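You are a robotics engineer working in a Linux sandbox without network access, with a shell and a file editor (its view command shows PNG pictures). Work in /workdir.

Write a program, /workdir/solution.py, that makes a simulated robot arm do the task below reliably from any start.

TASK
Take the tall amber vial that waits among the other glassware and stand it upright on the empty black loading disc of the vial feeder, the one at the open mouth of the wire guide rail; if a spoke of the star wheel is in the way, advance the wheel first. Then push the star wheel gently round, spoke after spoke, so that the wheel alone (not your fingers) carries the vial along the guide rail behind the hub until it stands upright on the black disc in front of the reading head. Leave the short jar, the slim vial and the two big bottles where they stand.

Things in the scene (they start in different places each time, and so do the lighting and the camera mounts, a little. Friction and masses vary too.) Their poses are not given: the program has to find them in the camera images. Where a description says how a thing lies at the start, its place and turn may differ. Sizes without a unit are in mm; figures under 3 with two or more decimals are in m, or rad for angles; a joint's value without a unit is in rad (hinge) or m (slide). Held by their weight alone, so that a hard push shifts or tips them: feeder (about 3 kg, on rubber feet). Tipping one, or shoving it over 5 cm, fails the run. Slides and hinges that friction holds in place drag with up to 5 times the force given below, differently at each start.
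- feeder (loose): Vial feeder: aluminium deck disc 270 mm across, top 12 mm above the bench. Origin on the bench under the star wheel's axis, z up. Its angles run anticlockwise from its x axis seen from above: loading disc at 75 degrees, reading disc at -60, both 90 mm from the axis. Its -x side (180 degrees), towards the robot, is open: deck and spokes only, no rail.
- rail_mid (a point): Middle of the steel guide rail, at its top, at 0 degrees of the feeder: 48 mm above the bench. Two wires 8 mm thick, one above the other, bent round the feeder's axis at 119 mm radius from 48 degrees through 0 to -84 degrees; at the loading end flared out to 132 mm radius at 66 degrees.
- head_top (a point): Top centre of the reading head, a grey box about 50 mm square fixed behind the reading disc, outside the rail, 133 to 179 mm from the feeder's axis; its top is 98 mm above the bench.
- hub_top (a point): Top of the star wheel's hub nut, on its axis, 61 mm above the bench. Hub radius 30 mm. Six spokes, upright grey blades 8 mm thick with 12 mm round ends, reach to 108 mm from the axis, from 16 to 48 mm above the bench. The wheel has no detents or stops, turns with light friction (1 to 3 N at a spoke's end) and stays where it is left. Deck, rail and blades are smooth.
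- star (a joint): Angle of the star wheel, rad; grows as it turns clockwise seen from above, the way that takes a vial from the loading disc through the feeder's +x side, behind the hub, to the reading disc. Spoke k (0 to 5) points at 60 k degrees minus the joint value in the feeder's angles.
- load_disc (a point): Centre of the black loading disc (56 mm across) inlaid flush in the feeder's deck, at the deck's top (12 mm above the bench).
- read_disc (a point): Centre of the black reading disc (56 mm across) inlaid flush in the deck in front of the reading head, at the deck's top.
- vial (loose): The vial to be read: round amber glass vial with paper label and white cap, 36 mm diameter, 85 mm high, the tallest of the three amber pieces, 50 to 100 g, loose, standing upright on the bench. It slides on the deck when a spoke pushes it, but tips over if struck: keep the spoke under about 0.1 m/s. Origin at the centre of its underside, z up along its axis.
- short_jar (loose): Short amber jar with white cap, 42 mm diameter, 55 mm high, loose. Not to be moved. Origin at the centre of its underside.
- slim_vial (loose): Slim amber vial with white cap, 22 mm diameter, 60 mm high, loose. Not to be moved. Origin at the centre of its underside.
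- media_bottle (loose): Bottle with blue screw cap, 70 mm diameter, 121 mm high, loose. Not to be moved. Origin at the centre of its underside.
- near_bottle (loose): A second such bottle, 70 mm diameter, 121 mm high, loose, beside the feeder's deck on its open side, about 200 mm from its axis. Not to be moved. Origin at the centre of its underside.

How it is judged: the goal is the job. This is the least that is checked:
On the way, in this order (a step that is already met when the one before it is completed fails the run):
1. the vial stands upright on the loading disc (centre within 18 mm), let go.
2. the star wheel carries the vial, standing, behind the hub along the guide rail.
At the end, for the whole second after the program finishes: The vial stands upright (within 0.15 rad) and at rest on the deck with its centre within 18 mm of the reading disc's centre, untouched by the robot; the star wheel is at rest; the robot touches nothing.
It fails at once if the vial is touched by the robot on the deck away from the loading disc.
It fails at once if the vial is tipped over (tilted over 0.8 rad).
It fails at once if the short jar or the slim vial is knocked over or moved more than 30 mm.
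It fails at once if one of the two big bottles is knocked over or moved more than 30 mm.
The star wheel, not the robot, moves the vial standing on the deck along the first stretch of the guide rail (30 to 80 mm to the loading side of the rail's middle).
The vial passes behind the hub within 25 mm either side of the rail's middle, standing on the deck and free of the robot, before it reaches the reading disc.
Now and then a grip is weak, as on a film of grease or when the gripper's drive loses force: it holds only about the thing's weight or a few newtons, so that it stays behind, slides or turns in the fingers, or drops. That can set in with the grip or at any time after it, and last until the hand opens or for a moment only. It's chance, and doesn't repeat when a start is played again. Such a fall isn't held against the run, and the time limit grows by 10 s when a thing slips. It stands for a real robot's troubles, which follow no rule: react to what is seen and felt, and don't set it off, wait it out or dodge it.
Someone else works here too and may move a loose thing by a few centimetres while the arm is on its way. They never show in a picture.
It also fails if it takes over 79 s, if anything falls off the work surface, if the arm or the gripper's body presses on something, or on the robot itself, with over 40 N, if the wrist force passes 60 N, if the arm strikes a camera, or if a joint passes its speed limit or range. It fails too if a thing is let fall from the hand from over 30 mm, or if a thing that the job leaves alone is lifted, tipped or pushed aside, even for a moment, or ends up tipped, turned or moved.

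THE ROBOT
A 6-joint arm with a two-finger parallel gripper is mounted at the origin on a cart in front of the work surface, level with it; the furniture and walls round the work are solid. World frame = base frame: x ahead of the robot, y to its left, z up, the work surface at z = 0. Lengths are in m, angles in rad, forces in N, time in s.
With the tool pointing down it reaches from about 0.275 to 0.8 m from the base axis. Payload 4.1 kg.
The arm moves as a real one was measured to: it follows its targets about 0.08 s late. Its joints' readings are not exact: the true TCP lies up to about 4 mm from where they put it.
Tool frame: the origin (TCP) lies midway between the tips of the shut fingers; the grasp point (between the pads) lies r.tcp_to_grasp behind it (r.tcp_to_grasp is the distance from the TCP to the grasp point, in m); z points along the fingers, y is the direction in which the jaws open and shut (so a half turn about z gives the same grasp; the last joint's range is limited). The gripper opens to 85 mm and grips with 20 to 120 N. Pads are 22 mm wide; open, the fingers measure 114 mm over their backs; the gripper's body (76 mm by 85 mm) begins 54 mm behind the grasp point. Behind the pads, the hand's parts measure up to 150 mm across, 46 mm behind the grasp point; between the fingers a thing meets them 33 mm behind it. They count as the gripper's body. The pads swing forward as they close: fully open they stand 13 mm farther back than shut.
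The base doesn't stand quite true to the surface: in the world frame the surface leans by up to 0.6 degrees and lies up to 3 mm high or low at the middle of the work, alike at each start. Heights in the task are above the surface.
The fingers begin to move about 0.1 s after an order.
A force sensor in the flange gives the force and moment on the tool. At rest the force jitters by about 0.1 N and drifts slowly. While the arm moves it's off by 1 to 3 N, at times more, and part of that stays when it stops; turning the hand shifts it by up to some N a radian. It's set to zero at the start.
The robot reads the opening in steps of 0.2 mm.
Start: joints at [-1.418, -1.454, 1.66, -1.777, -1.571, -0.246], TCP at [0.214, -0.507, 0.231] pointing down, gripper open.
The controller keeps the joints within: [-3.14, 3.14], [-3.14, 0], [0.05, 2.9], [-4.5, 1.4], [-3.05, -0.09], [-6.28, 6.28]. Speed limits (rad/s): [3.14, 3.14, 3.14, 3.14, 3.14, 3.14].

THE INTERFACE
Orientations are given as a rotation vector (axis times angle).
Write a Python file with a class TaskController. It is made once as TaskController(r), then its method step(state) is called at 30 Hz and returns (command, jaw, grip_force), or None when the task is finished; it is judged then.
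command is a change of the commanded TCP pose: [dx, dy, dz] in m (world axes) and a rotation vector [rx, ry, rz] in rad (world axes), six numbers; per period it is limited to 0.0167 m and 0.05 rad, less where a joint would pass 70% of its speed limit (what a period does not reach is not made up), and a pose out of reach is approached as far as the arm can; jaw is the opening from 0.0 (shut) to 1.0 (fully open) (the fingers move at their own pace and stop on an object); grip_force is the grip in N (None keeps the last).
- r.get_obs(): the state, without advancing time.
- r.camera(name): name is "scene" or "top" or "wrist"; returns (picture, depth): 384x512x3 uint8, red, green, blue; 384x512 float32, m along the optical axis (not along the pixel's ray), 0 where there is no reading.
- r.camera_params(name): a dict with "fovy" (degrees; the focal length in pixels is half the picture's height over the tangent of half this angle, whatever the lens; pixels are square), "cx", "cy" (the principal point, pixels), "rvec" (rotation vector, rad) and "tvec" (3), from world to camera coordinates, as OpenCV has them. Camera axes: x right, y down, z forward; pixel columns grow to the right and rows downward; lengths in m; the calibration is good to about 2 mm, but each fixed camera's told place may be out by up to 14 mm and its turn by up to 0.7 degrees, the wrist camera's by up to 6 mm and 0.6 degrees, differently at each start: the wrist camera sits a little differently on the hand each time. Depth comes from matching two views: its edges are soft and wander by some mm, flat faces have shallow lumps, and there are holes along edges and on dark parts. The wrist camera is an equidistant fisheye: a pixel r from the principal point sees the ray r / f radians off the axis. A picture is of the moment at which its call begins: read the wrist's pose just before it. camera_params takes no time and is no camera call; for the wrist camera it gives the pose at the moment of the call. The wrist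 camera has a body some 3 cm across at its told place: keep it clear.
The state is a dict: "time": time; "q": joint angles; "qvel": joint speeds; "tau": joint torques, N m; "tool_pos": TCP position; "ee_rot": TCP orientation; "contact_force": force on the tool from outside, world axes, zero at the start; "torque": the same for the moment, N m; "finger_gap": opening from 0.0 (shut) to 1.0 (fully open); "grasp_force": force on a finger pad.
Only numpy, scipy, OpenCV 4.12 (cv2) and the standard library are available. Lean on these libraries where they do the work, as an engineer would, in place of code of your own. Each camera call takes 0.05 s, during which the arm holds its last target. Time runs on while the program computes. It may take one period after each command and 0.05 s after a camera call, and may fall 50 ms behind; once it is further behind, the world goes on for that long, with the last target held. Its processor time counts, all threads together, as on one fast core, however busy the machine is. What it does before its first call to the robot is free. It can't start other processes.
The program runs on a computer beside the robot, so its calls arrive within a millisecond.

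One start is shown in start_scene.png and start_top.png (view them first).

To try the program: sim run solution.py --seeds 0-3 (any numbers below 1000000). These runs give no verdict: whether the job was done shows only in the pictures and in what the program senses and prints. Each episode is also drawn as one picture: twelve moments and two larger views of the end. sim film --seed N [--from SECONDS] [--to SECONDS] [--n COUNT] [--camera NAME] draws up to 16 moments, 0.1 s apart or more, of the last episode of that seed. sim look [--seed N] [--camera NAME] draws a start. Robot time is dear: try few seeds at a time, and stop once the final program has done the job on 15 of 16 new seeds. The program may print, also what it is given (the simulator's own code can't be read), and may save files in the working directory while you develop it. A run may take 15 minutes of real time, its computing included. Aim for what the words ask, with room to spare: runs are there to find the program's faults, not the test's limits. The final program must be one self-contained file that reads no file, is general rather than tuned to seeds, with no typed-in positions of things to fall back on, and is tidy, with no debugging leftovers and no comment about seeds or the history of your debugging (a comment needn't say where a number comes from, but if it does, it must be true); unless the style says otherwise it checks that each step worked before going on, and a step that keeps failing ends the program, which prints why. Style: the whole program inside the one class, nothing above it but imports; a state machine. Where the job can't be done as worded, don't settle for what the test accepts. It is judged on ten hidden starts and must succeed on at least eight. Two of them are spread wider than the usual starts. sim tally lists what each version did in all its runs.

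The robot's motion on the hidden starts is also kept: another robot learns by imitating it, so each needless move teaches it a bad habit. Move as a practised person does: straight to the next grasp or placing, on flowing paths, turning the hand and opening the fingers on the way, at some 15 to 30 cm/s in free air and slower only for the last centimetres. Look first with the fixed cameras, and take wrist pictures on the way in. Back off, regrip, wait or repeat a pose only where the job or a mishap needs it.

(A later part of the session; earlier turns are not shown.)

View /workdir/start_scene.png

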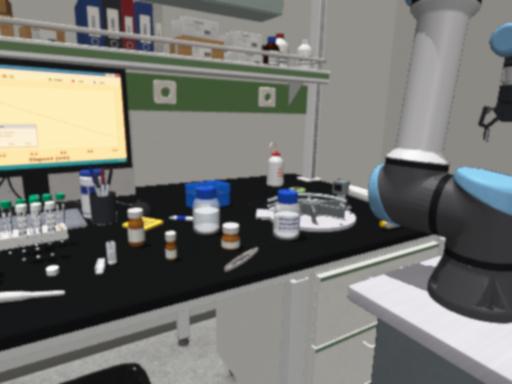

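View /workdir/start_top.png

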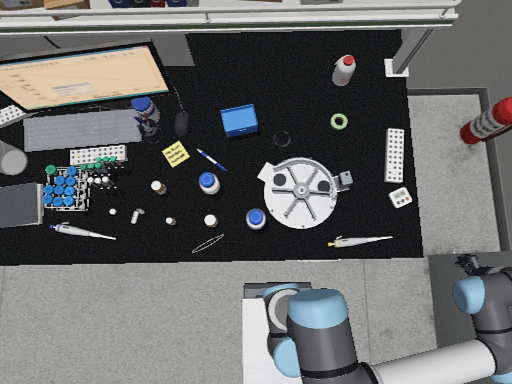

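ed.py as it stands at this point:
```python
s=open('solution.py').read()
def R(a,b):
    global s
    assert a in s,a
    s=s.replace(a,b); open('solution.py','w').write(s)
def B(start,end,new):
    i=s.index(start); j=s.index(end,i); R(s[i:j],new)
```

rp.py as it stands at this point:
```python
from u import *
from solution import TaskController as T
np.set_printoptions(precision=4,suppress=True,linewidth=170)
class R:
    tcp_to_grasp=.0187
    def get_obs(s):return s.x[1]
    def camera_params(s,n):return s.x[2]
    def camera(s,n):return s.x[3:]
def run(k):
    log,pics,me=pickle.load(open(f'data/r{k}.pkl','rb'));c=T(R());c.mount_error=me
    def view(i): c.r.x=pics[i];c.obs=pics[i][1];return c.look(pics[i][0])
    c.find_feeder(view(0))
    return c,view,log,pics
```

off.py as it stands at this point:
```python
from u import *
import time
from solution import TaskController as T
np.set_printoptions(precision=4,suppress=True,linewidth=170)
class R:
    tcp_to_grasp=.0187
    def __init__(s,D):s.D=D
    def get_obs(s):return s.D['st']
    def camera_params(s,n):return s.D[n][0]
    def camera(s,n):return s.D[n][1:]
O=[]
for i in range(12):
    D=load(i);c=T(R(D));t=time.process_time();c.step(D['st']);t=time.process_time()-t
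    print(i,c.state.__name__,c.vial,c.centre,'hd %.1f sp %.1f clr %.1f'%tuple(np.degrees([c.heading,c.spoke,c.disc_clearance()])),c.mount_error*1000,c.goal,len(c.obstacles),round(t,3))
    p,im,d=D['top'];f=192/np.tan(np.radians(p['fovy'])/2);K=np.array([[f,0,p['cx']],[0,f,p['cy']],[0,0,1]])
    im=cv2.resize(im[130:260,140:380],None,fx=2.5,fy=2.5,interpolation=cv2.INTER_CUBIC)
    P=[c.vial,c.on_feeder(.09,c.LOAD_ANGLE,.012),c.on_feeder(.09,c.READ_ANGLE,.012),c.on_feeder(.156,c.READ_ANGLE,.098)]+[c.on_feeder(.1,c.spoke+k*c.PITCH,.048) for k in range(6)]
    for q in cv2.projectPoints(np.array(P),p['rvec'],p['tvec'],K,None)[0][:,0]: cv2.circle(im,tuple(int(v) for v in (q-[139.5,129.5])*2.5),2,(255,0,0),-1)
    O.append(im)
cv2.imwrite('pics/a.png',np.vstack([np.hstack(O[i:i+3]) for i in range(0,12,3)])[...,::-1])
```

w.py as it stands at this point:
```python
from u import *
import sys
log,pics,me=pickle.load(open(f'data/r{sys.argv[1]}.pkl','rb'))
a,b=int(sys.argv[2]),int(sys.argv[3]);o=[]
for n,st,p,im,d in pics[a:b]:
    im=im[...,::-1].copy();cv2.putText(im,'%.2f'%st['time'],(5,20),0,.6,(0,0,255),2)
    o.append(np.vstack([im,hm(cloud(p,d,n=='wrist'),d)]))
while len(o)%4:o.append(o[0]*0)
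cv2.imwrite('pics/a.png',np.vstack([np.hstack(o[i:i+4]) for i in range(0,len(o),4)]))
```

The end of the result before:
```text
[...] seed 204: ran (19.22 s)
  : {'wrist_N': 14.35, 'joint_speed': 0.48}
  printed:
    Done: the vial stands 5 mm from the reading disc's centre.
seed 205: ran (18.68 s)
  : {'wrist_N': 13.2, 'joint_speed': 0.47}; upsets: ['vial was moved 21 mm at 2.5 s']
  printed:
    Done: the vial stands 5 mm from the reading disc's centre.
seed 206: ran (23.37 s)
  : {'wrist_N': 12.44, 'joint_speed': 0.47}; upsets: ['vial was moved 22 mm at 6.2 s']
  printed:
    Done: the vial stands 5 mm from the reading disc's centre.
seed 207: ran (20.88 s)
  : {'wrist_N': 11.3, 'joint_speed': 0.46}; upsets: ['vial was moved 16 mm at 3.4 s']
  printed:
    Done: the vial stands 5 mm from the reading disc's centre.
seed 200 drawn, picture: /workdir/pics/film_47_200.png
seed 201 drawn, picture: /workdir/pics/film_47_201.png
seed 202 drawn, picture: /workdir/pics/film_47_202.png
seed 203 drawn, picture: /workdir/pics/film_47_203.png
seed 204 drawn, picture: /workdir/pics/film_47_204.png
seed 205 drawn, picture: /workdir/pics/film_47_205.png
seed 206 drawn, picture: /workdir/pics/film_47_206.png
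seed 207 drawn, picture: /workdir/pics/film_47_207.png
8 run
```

```bash
cd /workdir; sim run solution.py --seeds 208-215 | sed 's/peaks.*limit)//' | cut -c1-250; python3 - <<'E'
import cv2,glob,numpy as np
o=[]
for s in range(200,216):
    im=cv2.imread(sorted(glob.glob(f'pics/film_*_{s}.png'))[-1])[675:]
    o.append(cv2.resize(np.hstack([im[:330,130:470],im[70:400,150:450]]),None,fx=.78,fy=.78,interpolation=cv2.INTER_AREA))
cv2.imwrite('pics/a.png',np.vstack([np.hstack(o[i:i+4]) for i in range(0,16,4)]))
E
sim film --seed 206 --from 5 --to 22 --n 16 --camera wrist
```

View /workdir/pics/a.png

```text
seed 208: ran (20.48 s)
  : {'wrist_N': 10.21, 'joint_speed': 0.47}
  printed:
    Done: the vial stands 5 mm from the reading disc's centre.
seed 209: ran (22.35 s)
  : {'wrist_N': 16.32, 'joint_speed': 0.48}
  printed:
    Done: the vial stands 5 mm from the reading disc's centre.
seed 210: ran (22.38 s)
  : {'wrist_N': 12.35, 'joint_speed': 0.46}; upsets: ['vial was moved 23 mm at 6.4 s']
  printed:
    Done: the vial stands 5 mm from the reading disc's centre.
seed 211: ran (24.8 s)
  : {'wrist_N': 11.24, 'joint_speed': 0.46}; upsets: ['vial was moved 22 mm at 6.6 s']
  printed:
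    Trying again: the grip is weak.
    Done: the vial stands 5 mm from the reading disc's centre.
seed 212: ran (24.78 s)
  : {'wrist_N': 46.13, 'joint_speed': 0.44}
  printed:
    Trying again: the grip is weak.
    Done: the vial stands 5 mm from the reading disc's centre.
seed 213: ran (21.28 s)
  : {'wrist_N': 12.05, 'joint_speed': 0.47}
  printed:
    Done: the vial stands 4 mm from the reading disc's centre.
seed 214: ran (22.05 s)
  : {'wrist_N': 14.54, 'joint_speed': 0.44}; upsets: ['vial was moved 24 mm at 5.7 s']
  printed:
    Done: the vial stands 5 mm from the reading disc's centre.
seed 215: ran (22.75 s)
  : {'wrist_N': 5.95, 'joint_speed': 0.44}; upsets: ['vial was moved 25 mm at 6.3 s']
  printed:
    Done: the vial stands 6 mm from the reading disc's centre.
seed 208 drawn, picture: /workdir/pics/film_55_208.png
seed 209 drawn, picture: /workdir/pics/film_55_209.png
seed 210 drawn, picture: /workdir/pics/film_55_210.png
seed 211 drawn, picture: /workdir/pics/film_55_211.png
seed 212 drawn, picture: /workdir/pics/film_55_212.png
seed 213 drawn, picture: /workdir/pics/film_55_213.png
seed 214 drawn, picture: /workdir/pics/film_55_214.png
seed 215 drawn, picture: /workdir/pics/film_55_215.png
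8 run
picture: /workdir/pics/part_0_206.png
```

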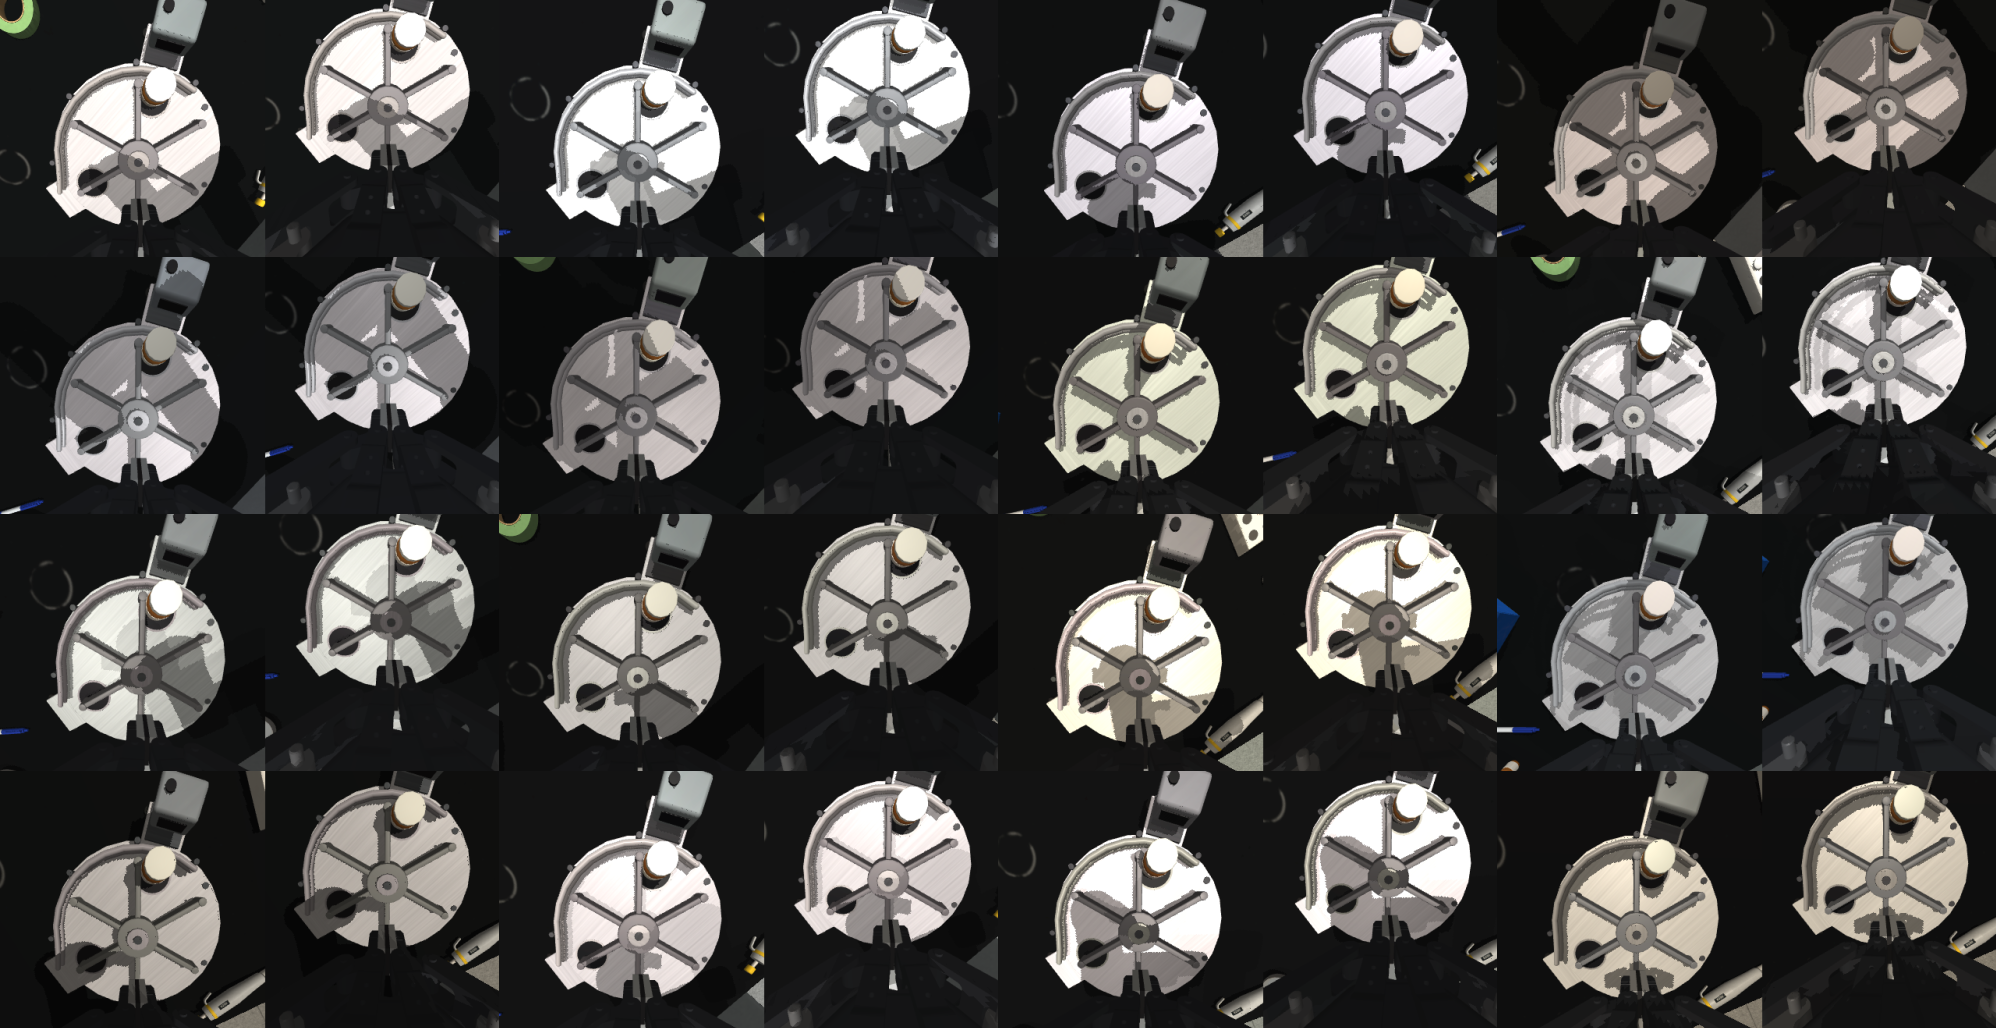

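```bash
cd /workdir; f=$(sim film --seed 212 --from 7.6 --to 12.1 --n 16 --camera wrist | grep -o '/workdir.*png'); cp $f pics/b.png
```

View /workdir/pics/b.png

View /workdir/pics/film_55_212.png

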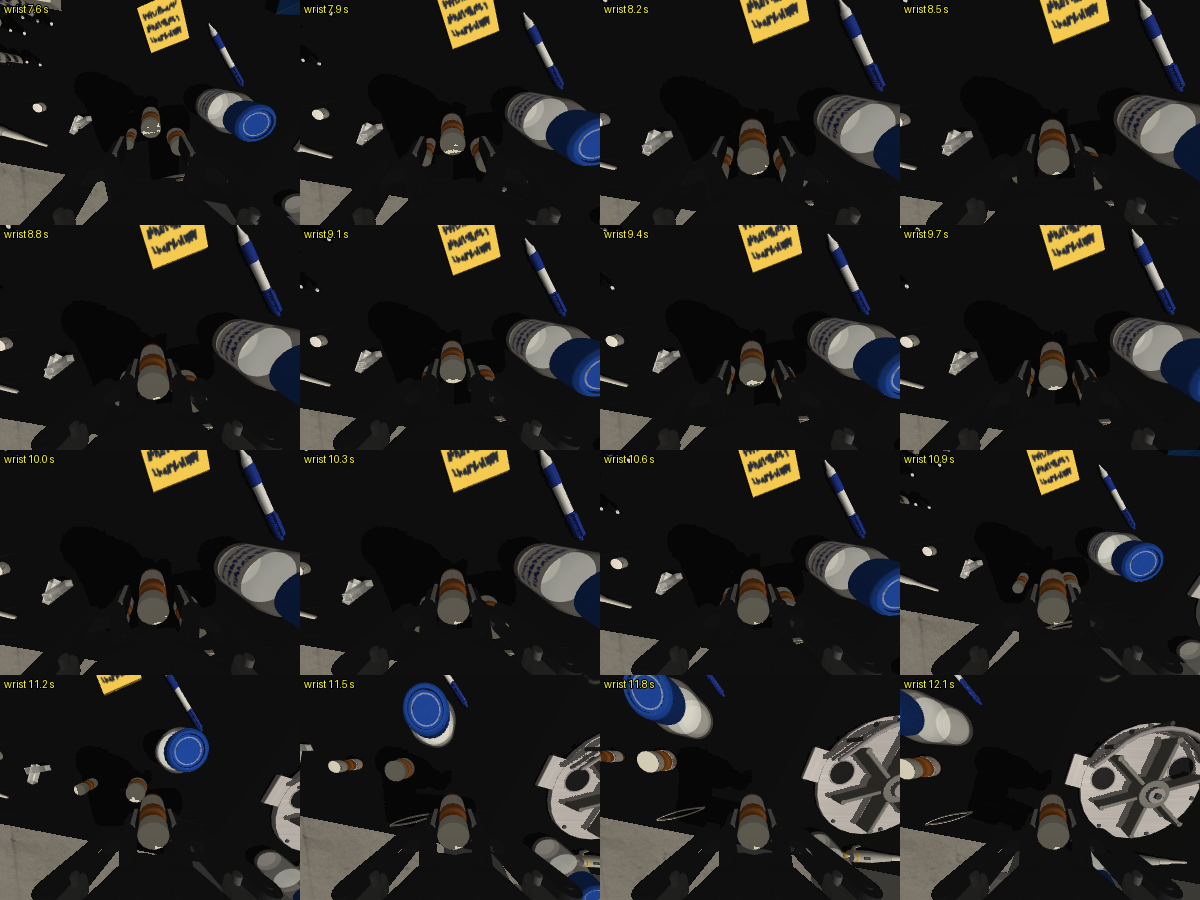

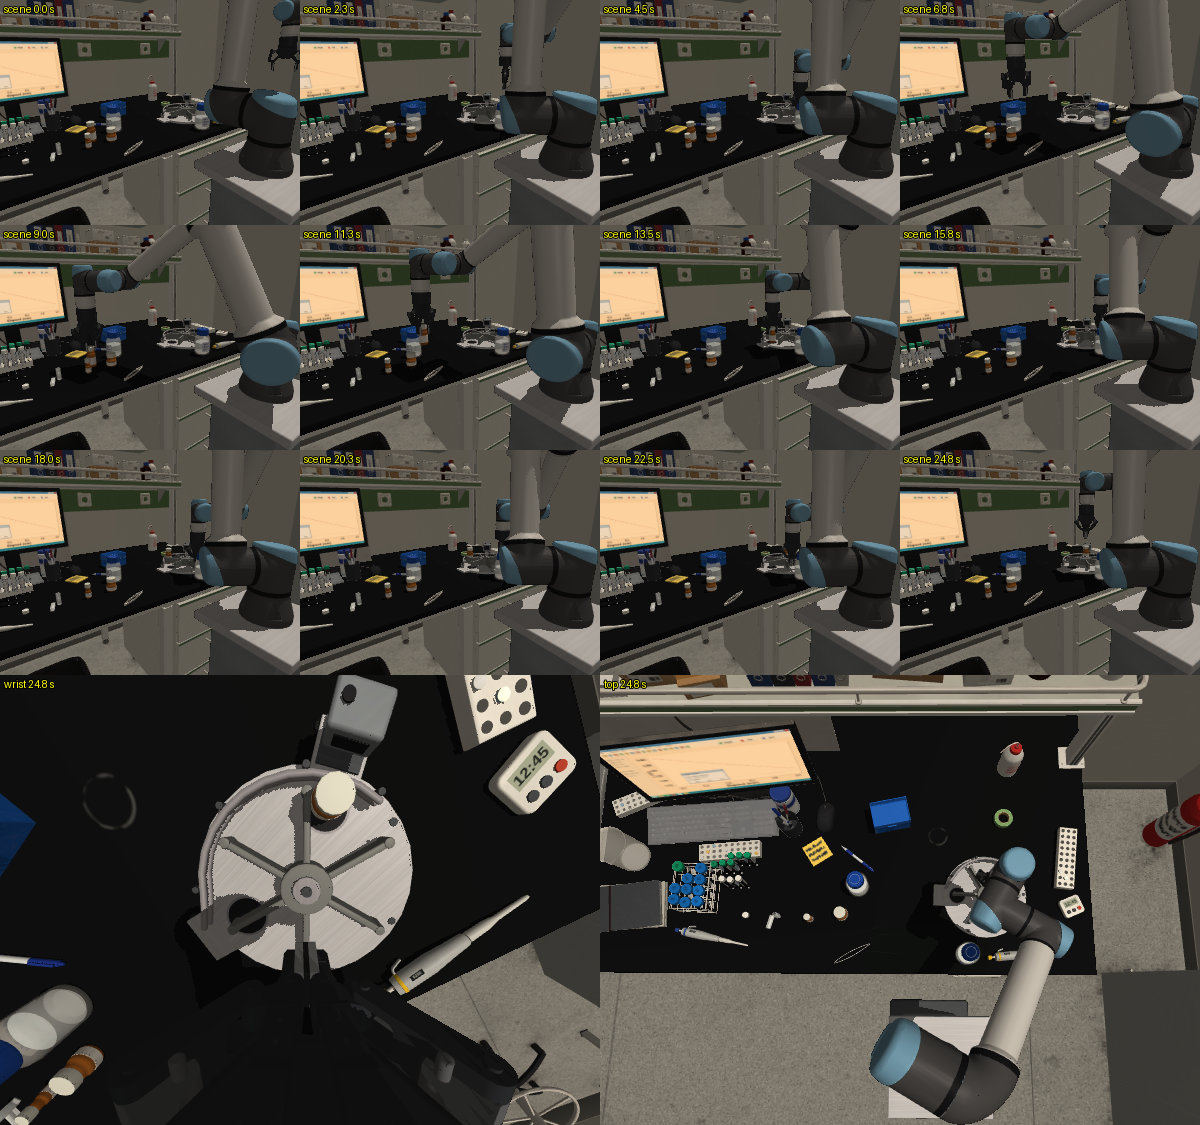

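```bash
cd /workdir; cp solution.py old.py; python3 - <<'E'
from ed import R,B
B("    def begin_set_down(self):","        level = min(self.pose[2], self.obs",'''    def begin_set_down(self):
        self.halt()
        self.switch(self.set_down)

    def set_down(self):
        """Once at rest, stand a sliding vial on the nearer of the loading disc and free bench."""
        if np.linalg.norm(self.obs["tool_pos"] - self.pose[:3]) > 0.001 and self.elapsed() < 0.2:
            return
        if self.gap_lost() > self.GAP_DROPPED:
            return self.retry("the vial slipped out of the hand", self.begin_search)
        self.grip_gap -= self.gap_lost()
        view = self.look("wrist")
        held = self.find_held(view)
        if held is None:
            return self.begin_put_back()
        self.held = held
        spot, disc = self.bench_pose(), self.load_pose(self.pose[3])
        if self.distance(disc) < self.distance(spot) and self.disc_is_free(view):
            spot = self.load_pose(self.pose[3])
        if self.distance(spot) < 0.01 and self.pose[2] < spot[2] + 0.002:
            self.begin_release()    # it stands there already
        else:
            self.begin_lower(spot, self.SLIDE_DOUBT)

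    def begin_put_back(self):
        self.halt()
        self.begin_lower(self.bench_pose(), self.SLIDE_DOUBT)

    def begin_lower(self, goal, doubt=0.0):
        self.goal = goal
''')
R('''(self.at_height(goal, level), self.FAST), *self.landing())''','''(self.at_height(goal, level), self.FAST), *self.landing(doubt))''')
R("def landing(self):","def landing(self, doubt=0.0):")
R('''        return ((self.at_height(self.goal, self.goal[2] + 0.0025), self.NEAR),
''','''        return ((self.at_height(self.goal, self.goal[2] + 0.0025 + doubt), self.NEAR),
                (self.at_height(self.goal, self.goal[2] + 0.0025), 2 * self.TOUCH),
''')
R("    GAP_DROPPED = 0.010\n","    GAP_DROPPED = 0.010\n    SLIDE_DOUBT = 0.012         # a sliding vial may land this much earlier than measured\n")
R('view["grey"] > 85','view["grey"] > self.NOT_BLACK')
R('view["grey"] > 80','view["grey"] > self.NOT_BLACK')
R("    SPOKE_CLEAR =","    NOT_BLACK = 45              # grey level that cap and deck exceed even in shadow\n    SPOKE_CLEAR =")
E
python3 - <<'E'
from rp import *
import old,collections
cnt=collections.Counter()
for k in range(11,27):
    c,view,log,pics=run(k);o=old.TaskController(c.r);o.centre,o.heading=c.centre,c.heading
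    for i in range(len(pics)):
        v=view(i);gap=pics[i][1]['finger_gap']
        fn='find_held' if .3<gap<.47 else 'find_vial'
        a=getattr(o,fn)(v)
        for g in(.6,1,1.4):
            w=dict(v,grey=np.clip(v['grey']*g,0,255));b=getattr(c,fn)(w)
            r='none' if a is None and b is None else 'lost' if b is None else 'new' if a is None else 'same' if np.linalg.norm(a-b)<.0015 else 'diff'
            cnt[g,r]+=1
            if r in('lost','new','diff'):print(k,i,fn,g,a,b)
            if i==0:
                d=T(c.r);assert d.find_feeder(w) and np.linalg.norm(d.centre-c.centre)<.002
print(sorted(cnt.items()))
E
python3 off.py | cut -c1-75
```

```text
[((0.6, 'none'), 63), ((0.6, 'same'), 185), ((1, 'none'), 63), ((1, 'same'), 185), ((1.4, 'none'), 63), ((1.4, 'same'), 185)]
0 enter [0.5031 0.3635 0.0826] [ 0.574  -0.0293] hd -22.4 sp 15.7 clr 0.7 [
1 approach [0.5421 0.2297 0.0837] [ 0.5577 -0.0142] hd 20.4 sp -24.4 clr 20
2 enter [0.4924 0.3998 0.0855] [ 0.5476 -0.0215] hd -19.5 sp -3.0 clr 18.0 
3 approach [0.4346 0.1748 0.0858] [ 0.5213 -0.1118] hd 3.4 sp -9.3 clr 24.3
4 approach [0.578  0.4063 0.0839] [ 0.5651 -0.121 ] hd -20.1 sp -10.0 clr 2
5 enter [0.5902 0.272  0.084 ] [ 0.561  -0.1244] hd -10.4 sp -2.4 clr 17.4 
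6 approach [0.3833 0.3574 0.0864] [ 0.5548 -0.1068] hd -8.0 sp -17.1 clr 27
7 enter [0.4691 0.2284 0.0857] [ 0.5445 -0.1587] hd -13.1 sp 11.7 clr 3.3 [
8 approach [0.5884 0.389  0.084 ] [ 0.541  -0.0048] hd 11.7 sp -21.4 clr 23
9 enter [0.5566 0.3973 0.0847] [ 0.5346 -0.0104] hd 11.1 sp 6.5 clr 8.5 [ 0
10 enter [0.4507 0.3527 0.0847] [ 0.5315 -0.0391] hd -16.5 sp 9.6 clr 5.4 [
11 approach [0.5335 0.2413 0.0841] [ 0.5392 -0.0543] hd -22.6 sp -7.0 clr 2
```

```bash
cd /workdir; for m in behind:212 slide:4; do (cat solution.py tail.txt; echo "MODE='${m%:*}'"; cat inj.txt) > dev_inj.py; echo == $m; sim run dev_inj.py --seeds ${m#*:} | grep -v 'feeder\|  vial' | cut -c1-160; done
```

```text
== behind:212
seed 212: ran (24.63 s)
  peaks (forces smoothed over 0.04 s; joint_speed as a share of its limit): {'wrist_N': 12.18, 'joint_speed': 0.44}
  printed:
    0.00 > enter gap 85.1 F [0. 0. 0.]
    3.02 > push gap 0.0 F [-0.8  0.2 -0.6]
    4.58 > approach gap -0.0 F [-1.1 -3.3  0.1]
    8.17 > grip gap 67.9 F [ 0.2 -0.6 -0.6]
    8.62   held [ 0.     -0.0003 -0.0447]
    8.62 > carry gap 34.3 F [-0.1  0.1  2.3]
    Trying again: the grip is weak.
    8.87 > set_down gap 38.2 F [-0.7 -0.  -2.2]
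    8.97   held [-0.0013  0.0003 -0.0242]
    8.97 > release gap 38.2 F [ 0.  -1.   1.1]
    9.25 > approach gap 51.4 F [-0.1 -0.5 -0.5]
    9.72 > grip gap 57.9 F [-0.6  0.9  0.2]
    10.10   held [ 0.0003 -0.0001 -0.0444]
    10.10 > carry gap 34.3 F [-0.5  1.   2.7]
    10.42   held [ 0.0001 -0.0002 -0.0444]
    12.10   held [-0.0001  0.     -0.0445]
    12.10 > lower gap 34.3 F [0. 0. 0.]
    13.08 > release gap 34.3 F [-0.4  2.9  7.2]
    13.32 > enter gap 52.5 F [-0.3  1.4  0.1]
    15.28 > push gap 0.0 F [-0.5  0.6 -0.6]
    18.08 > enter gap -0.0 F [-0.8 -1.7 -0. ]
    19.50 > push gap 0.0 F [ 0.9 -1.7  0.1]
    22.27 > inspect gap -0.0 F [-1.  -3.6  0.3]
    Done: the vial stands 5 mm from the reading disc's centre.
    data/r27.pkl
seed 212 drawn, picture: /workdir/pics/film_56_212.png
1 run
== slide:4
seed 4: ran (22.42 s)
  peaks (forces smoothed over 0.04 s; joint_speed as a share of its limit): {'wrist_N': 13.07, 'joint_speed': 0.47}
  printed:
    0.00 > approach gap 85.1 F [0. 0. 0.]
    4.87 > grip gap 67.9 F [-0.   0.7  1. ]
    5.32   held [ 0.0002 -0.0002 -0.0446]
    5.32 > carry gap 34.5 F [-0.2  0.1  3.1]
    5.60   held [ 0.0003 -0.0001 -0.0446]
    Trying again: the vial slides in the fingers.
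    6.25 > set_down gap 31.1 F [-1.5  0.2  0.6]
    6.35   held [ 0.0003 -0.0004 -0.0446]
    6.35 > lower gap 31.1 F [0. 0. 0.]
    7.53 > release gap 31.1 F [-1.3  2.5  5.9]
    7.77 > approach gap 52.5 F [0.2 2.7 0.8]
    7.97 > grip gap 57.9 F [ 0.3  0.6 -0.1]
    8.32   held [ 0.0002 -0.0003 -0.0445]
    8.32 > carry gap 34.5 F [ 0.3  1.2 -1.1]
    8.63   held [ 0.0003 -0.0001 -0.0445]
    9.78   held [ 0.0007 -0.0002 -0.0445]
    9.78 > lower gap 34.5 F [0. 0. 0.]
    10.83 > release gap 34.5 F [-2.3  1.4  8.6]
    11.07 > enter gap 52.5 F [-0.4  1.1 -0.4]
    13.03 > push gap 0.0 F [-0.6  0.4  0.8]
    15.87 > enter gap -0.0 F [-5.9 -4.1  0.6]
    17.28 > push gap 0.0 F [ 1.2 -1.   1.3]
    20.05 > inspect gap -0.0 F [-5.  -1.7 -1.4]
    Done: the vial stands 4 mm from the reading disc's centre.
    data/r28.pkl
seed 4 drawn, picture: /workdir/pics/film_57_4.png
1 run
```

```bash
cd /workdir; for s in 300-307 308-315; do sim run solution.py --seeds $s | grep -v 'drawn\|printed' | sed 's/peaks.*limit)//' | cut -c1-250; done; python3 - <<'E'
import cv2,glob,numpy as np
o=[]
for s in range(300,316):
    im=cv2.imread(sorted(glob.glob(f'pics/film_*_{s}.png'))[-1])[675:]
    o.append(np.hstack([cv2.resize(im[:330,130:470],(206,200),interpolation=cv2.INTER_AREA),im[120:320,740:1040]]))
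cv2.imwrite('pics/a.png',np.vstack([np.hstack(o[i:i+4]) for i in range(0,16,4)]))
E
sim tally | tail -30; sed -n 1,95p solution.py
```

View /workdir/pics/a.png

```text
seed 300: ran (21.92 s)
  : {'wrist_N': 11.36, 'joint_speed': 0.46}; upsets: ['vial was moved 15 mm at 5.8 s']
    Done: the vial stands 6 mm from the reading disc's centre.
seed 301: ran (21.82 s)
  : {'wrist_N': 14.38, 'joint_speed': 0.44}; upsets: ['vial was moved 23 mm at 5.6 s']
    Done: the vial stands 5 mm from the reading disc's centre.
seed 302: ran (23.18 s)
  : {'wrist_N': 12.64, 'joint_speed': 0.47}; upsets: ['vial was moved 35 mm at 5.9 s']
    Done: the vial stands 6 mm from the reading disc's centre.
seed 303: ran (21.85 s)
  : {'wrist_N': 12.53, 'joint_speed': 0.48}
    Done: the vial stands 5 mm from the reading disc's centre.
seed 304: ran (22.25 s)
  : {'wrist_N': 12.53, 'joint_speed': 0.46}
    Done: the vial stands 5 mm from the reading disc's centre.
seed 305: ran (23.35 s)
  : {'wrist_N': 12.78, 'joint_speed': 0.46}; upsets: ['vial was moved 32 mm at 6.5 s']
    Done: the vial stands 5 mm from the reading disc's centre.
seed 306: ran (21.82 s)
  : {'wrist_N': 17.02, 'joint_speed': 0.47}; upsets: ['vial was moved 31 mm at 4.9 s']
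    Done: the vial stands 5 mm from the reading disc's centre.
seed 307: ran (21.55 s)
  : {'wrist_N': 13.8, 'joint_speed': 0.47}
    Done: the vial stands 4 mm from the reading disc's centre.
8 run
seed 308: ran (22.42 s)
  : {'wrist_N': 15.27, 'joint_speed': 0.45}; upsets: ['vial was moved 21 mm at 5.8 s']
    Done: the vial stands 4 mm from the reading disc's centre.
seed 309: ran (19.92 s)
  : {'wrist_N': 14.54, 'joint_speed': 0.45}
    Done: the vial stands 5 mm from the reading disc's centre.
seed 310: ran (21.98 s)
  : {'wrist_N': 11.88, 'joint_speed': 0.46}
    Done: the vial stands 5 mm from the reading disc's centre.
seed 311: ran (21.05 s)
  : {'wrist_N': 12.2, 'joint_speed': 0.46}
    Done: the vial stands 5 mm from the reading disc's centre.
seed 312: ran (22.02 s)
  : {'wrist_N': 3.48, 'joint_speed': 0.49}; upsets: ['vial was moved 31 mm at 5.9 s']
    Done: the vial stands 5 mm from the reading disc's centre.
seed 313: ran (23.63 s)
  : {'wrist_N': 16.83, 'joint_speed': 0.48}; upsets: ['vial was moved 16 mm at 3.7 s']
    Trying again: the grip is weak.
    Done: the vial stands 4 mm from the reading disc's centre.
seed 314: ran (20.05 s)
  : {'wrist_N': 10.09, 'joint_speed': 0.46}; upsets: ['vial was moved 18 mm at 3.4 s']
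    Done: the vial stands 4 mm from the reading disc's centre.
seed 315: ran (20.48 s)
  : {'wrist_N': 14.37, 'joint_speed': 0.46}
    Done: the vial stands 5 mm from the reading disc's centre.
8 run
versions 1-1: 12 runs
version 2, dev.py: 1 runs, on seeds 0; peak wrist force 6 N, highest fall 0 mm, largest shift of a thing to be left alone 0 mm
version 3, dev.py: 4 runs, on seeds 0-3; peak wrist force 19 N, highest fall 0 mm, largest shift of a thing to be left alone 0 mm
version 4, dev.py: 6 runs, on seeds 4-9; peak wrist force 16 N, highest fall 0 mm, largest shift of a thing to be left alone 0 mm
version 5, dev.py: 12 runs, on seeds 6-9,100-107; peak wrist force 15 N, highest fall 0 mm, largest shift of a thing to be left alone 0 mm
version 6, dev_inj.py: 1 runs, on seeds 6; peak wrist force 14 N, highest fall 0 mm, largest shift of a thing to be left alone 0 mm
version 7, dev_inj.py: 1 runs, on seeds 3; peak wrist force 12 N, highest fall 21 mm, largest shift of a thing to be left alone 0 mm
version 8, dev_inj.py: 1 runs, on seeds 4; peak wrist force 14 N, highest fall 0 mm, largest shift of a thing to be left alone 0 mm
version 9, dev_inj.py: 1 runs, on seeds 11; peak wrist force 14 N, highest fall 0 mm, largest shift of a thing to be left alone 0 mm
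version 10, solution.py: 16 runs, on seeds 200-215; peak wrist force 46 N, highest fall 2 mm, largest shift of a thing to be left alone 0 mm
version 11, dev_inj.py: 1 runs, on seeds 212; peak wrist force 12 N, highest fall 0 mm, largest shift of a thing to be left alone 0 mm
version 12, dev_inj.py: 1 runs, on seeds 4; peak wrist force 13 N, highest fall 0 mm, largest shift of a thing to be left alone 0 mm
version 13, solution.py as it stands: 16 runs, on seeds 300-315; peak wrist force 17 N, highest fall 1 mm, largest shift of a thing to be left alone 0 mm
import cv2
import numpy as np
from scipy import ndimage
from scipy.optimize import least_squares
from scipy.spatial import KDTree
from scipy.spatial.transform import Rotation


class TaskController:
    """Stands the tall vial on the feeder's loading disc and wheels it to the reading head.

    A state machine: self.state is the method that runs in each period, and every
    begin_* method plans a move and enters the state that watches over it.

        survey -> [enter -> push] -> approach -> grip -> carry -> lower -> release
               -> enter -> push -> enter -> push -> inspect

    A pose is (x, y, z, yaw) of the TCP with the tool pointing down; yaw is the heading
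    of the tool's x axis, the side that carries the wrist camera. Angles round the
    feeder's axis are in the feeder's own frame.
    """

    DT = 1 / 30
    DEG = np.pi / 180

    # Feeder and vial.
    DECK_RADIUS, DECK_TOP = 0.135, 0.012
    RAIL_RADIUS, SPOKE_TOP, PITCH = 0.119, 0.048, 60 * DEG
    DISC_ORBIT, DISC_RADIUS, HEAD_ORBIT = 0.090, 0.028, 0.156
    LOAD_ANGLE, READ_ANGLE = 75 * DEG, -60 * DEG
    VIAL_HEIGHT, VIAL_RADIUS = 0.085, 0.018
    VIAL_LEAD = 13.5 * DEG      # the vial runs this far ahead of the spoke that drives it
    NOT_BLACK = 45              # grey level that cap and deck exceed even in shadow
    SPOKE_CLEAR = 20 * DEG      # a spoke nearer than this covers part of the loading disc

    # Hand. Its parts are boxes: x from, x to, half width in y, underside above the TCP.
    HAND = ((-0.012, 0.012, 0.050, 0.0), (-0.020, 0.020, 0.072, 0.045),
            (-0.040, 0.040, 0.075, 0.063), (0.040, 0.100, 0.030, 0.120))
    STROKE = 0.085
    JAW_OPEN, JAW_RELEASE, GRIP_FORCE = 0.8, 0.68, 25.0
    GRASP_DEPTH = 0.026         # grasp point below the top of the cap
    GAP_SLID = 0.0025           # the fingers close this much when only the cap is left in them
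    GAP_DROPPED = 0.010
    SLIDE_DOUBT = 0.012         # a sliding vial may land this much earlier than measured
    FIRM_GRIP, BLOCKED_FORCE = 10.0, 12.0

    # Pushing a spoke with the back of the shut fingers.
    PUSH_RADIUS, PUSH_HEIGHT, HOP_HEIGHT = 0.086, 0.029, 0.068
    ENTRY_GAP = 20 * DEG        # the fingers go down this far behind the spoke
    PUSH_RATE = 0.6             # rad/s, 65 mm/s at a spoke's end
    PUSH_FORCE_LIMIT = 35.0

    # Motion. Along a path a radian of yaw counts as YAW_ARM metres.
    FAST, NEAR, TOUCH, ACCEL = 0.28, 0.15, 0.015, 0.9
    YAW_ARM, ROUNDING = 0.2, 0.08
    MAX_TRIES = 6

    def __init__(self, r):
        self.r = r
        self.state, self.since, self.obs = self.survey, 0.0, None
        self.jaw = 1.0
        self.pose = None                    # as commanded
        self.path, self.along, self.speed = None, 0.0, 0.0
        self.velocity = np.zeros(4)
        self.tries = {}
        self.looks = 0                      # pictures taken in the present state
        self.rays = {}
        self.mount_error = np.zeros(3)      # of the wrist camera, tool frame
        self.obstacles = np.zeros((0, 3))

        self.centre = None                  # the feeder's axis
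        self.heading = None                 # direction of the feeder's x axis
        self.bench = 0.0                    # z of the bench under the feeder
        self.spoke = None                   # angle of one spoke, followed as the wheel turns
        self.finger_lag = 11 * self.DEG     # of the TCP behind the spoke it pushes
        self.turn_goal = None               # where self.spoke is to end up
        self.stroke = None                  # pushed spoke's offset from self.spoke, and its end
        self.vial = None                    # centre of the cap's top
        self.loaded = False
        self.goal = None                    # pose of the grasp or placing under way
        self.held = None                    # centre of the cap's top, tool frame
        self.grip_gap, self.weak_periods = None, 0
        self.force_zero = np.zeros(3)

    def step(self, state):
        self.obs = state
        if self.pose is None:
            x_axis = Rotation.from_rotvec(state["ee_rot"]).apply([1, 0, 0])
            self.pose = np.append(state["tool_pos"], np.arctan2(x_axis[1], x_axis[0]))
        self.state()
        if self.state is None:
            return None
        move = self.follow()
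        return np.array([*move[:3], 0.0, 0.0, move[3]]), self.jaw, self.GRIP_FORCE
```

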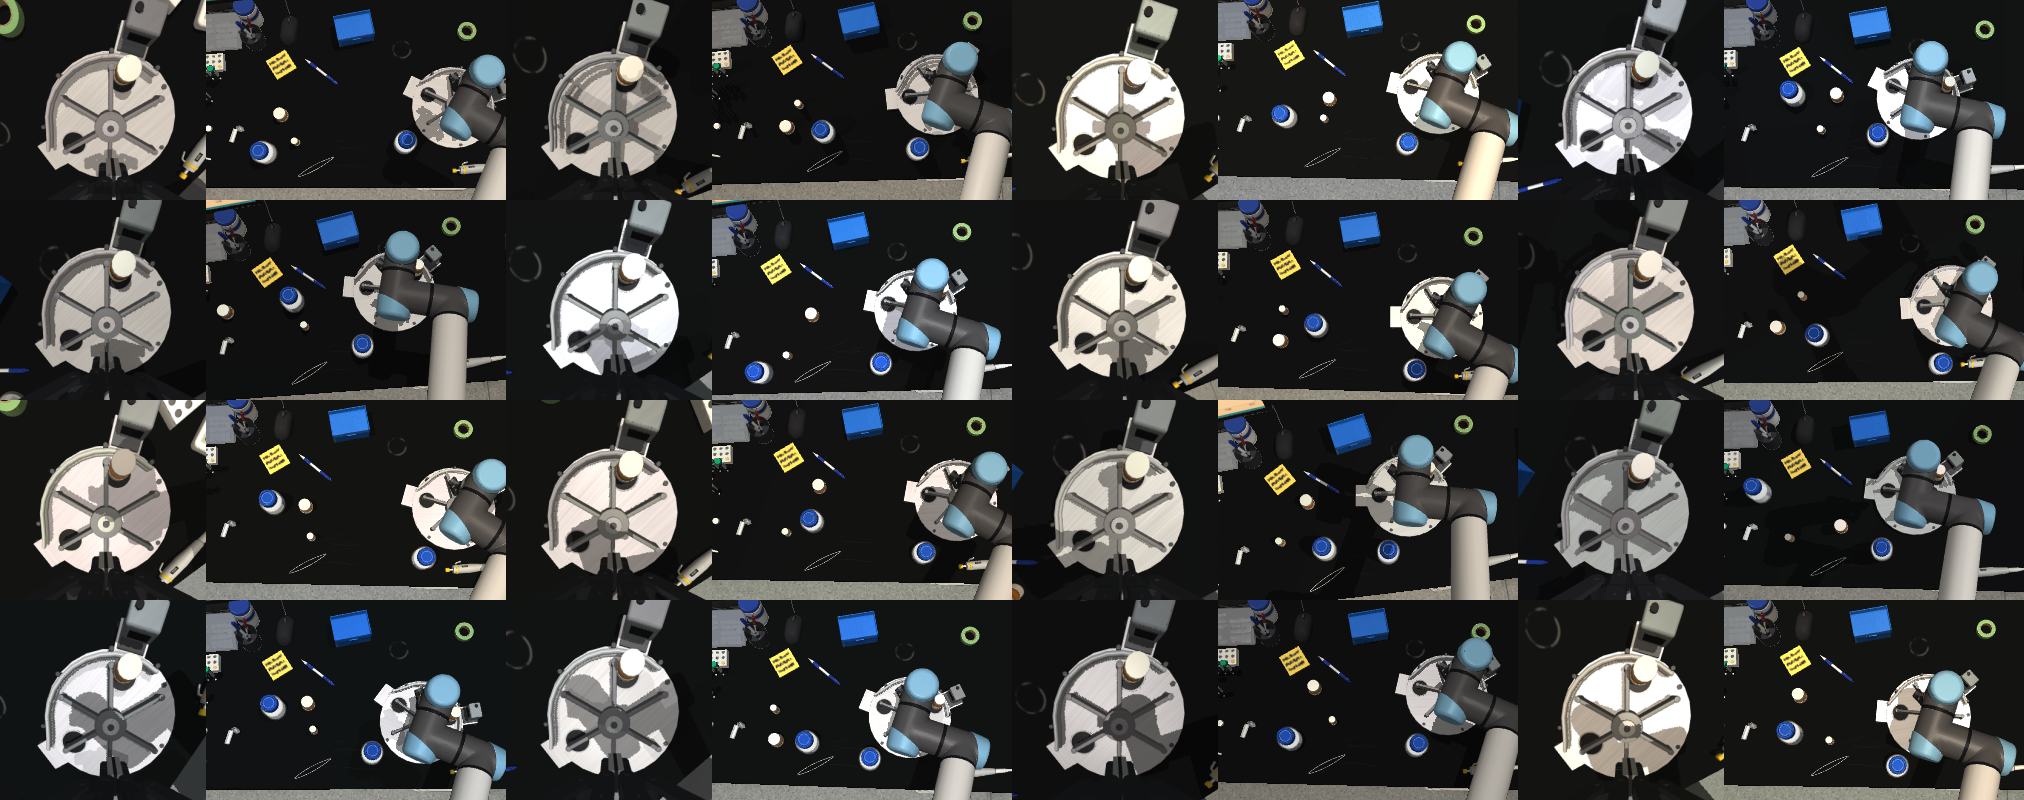

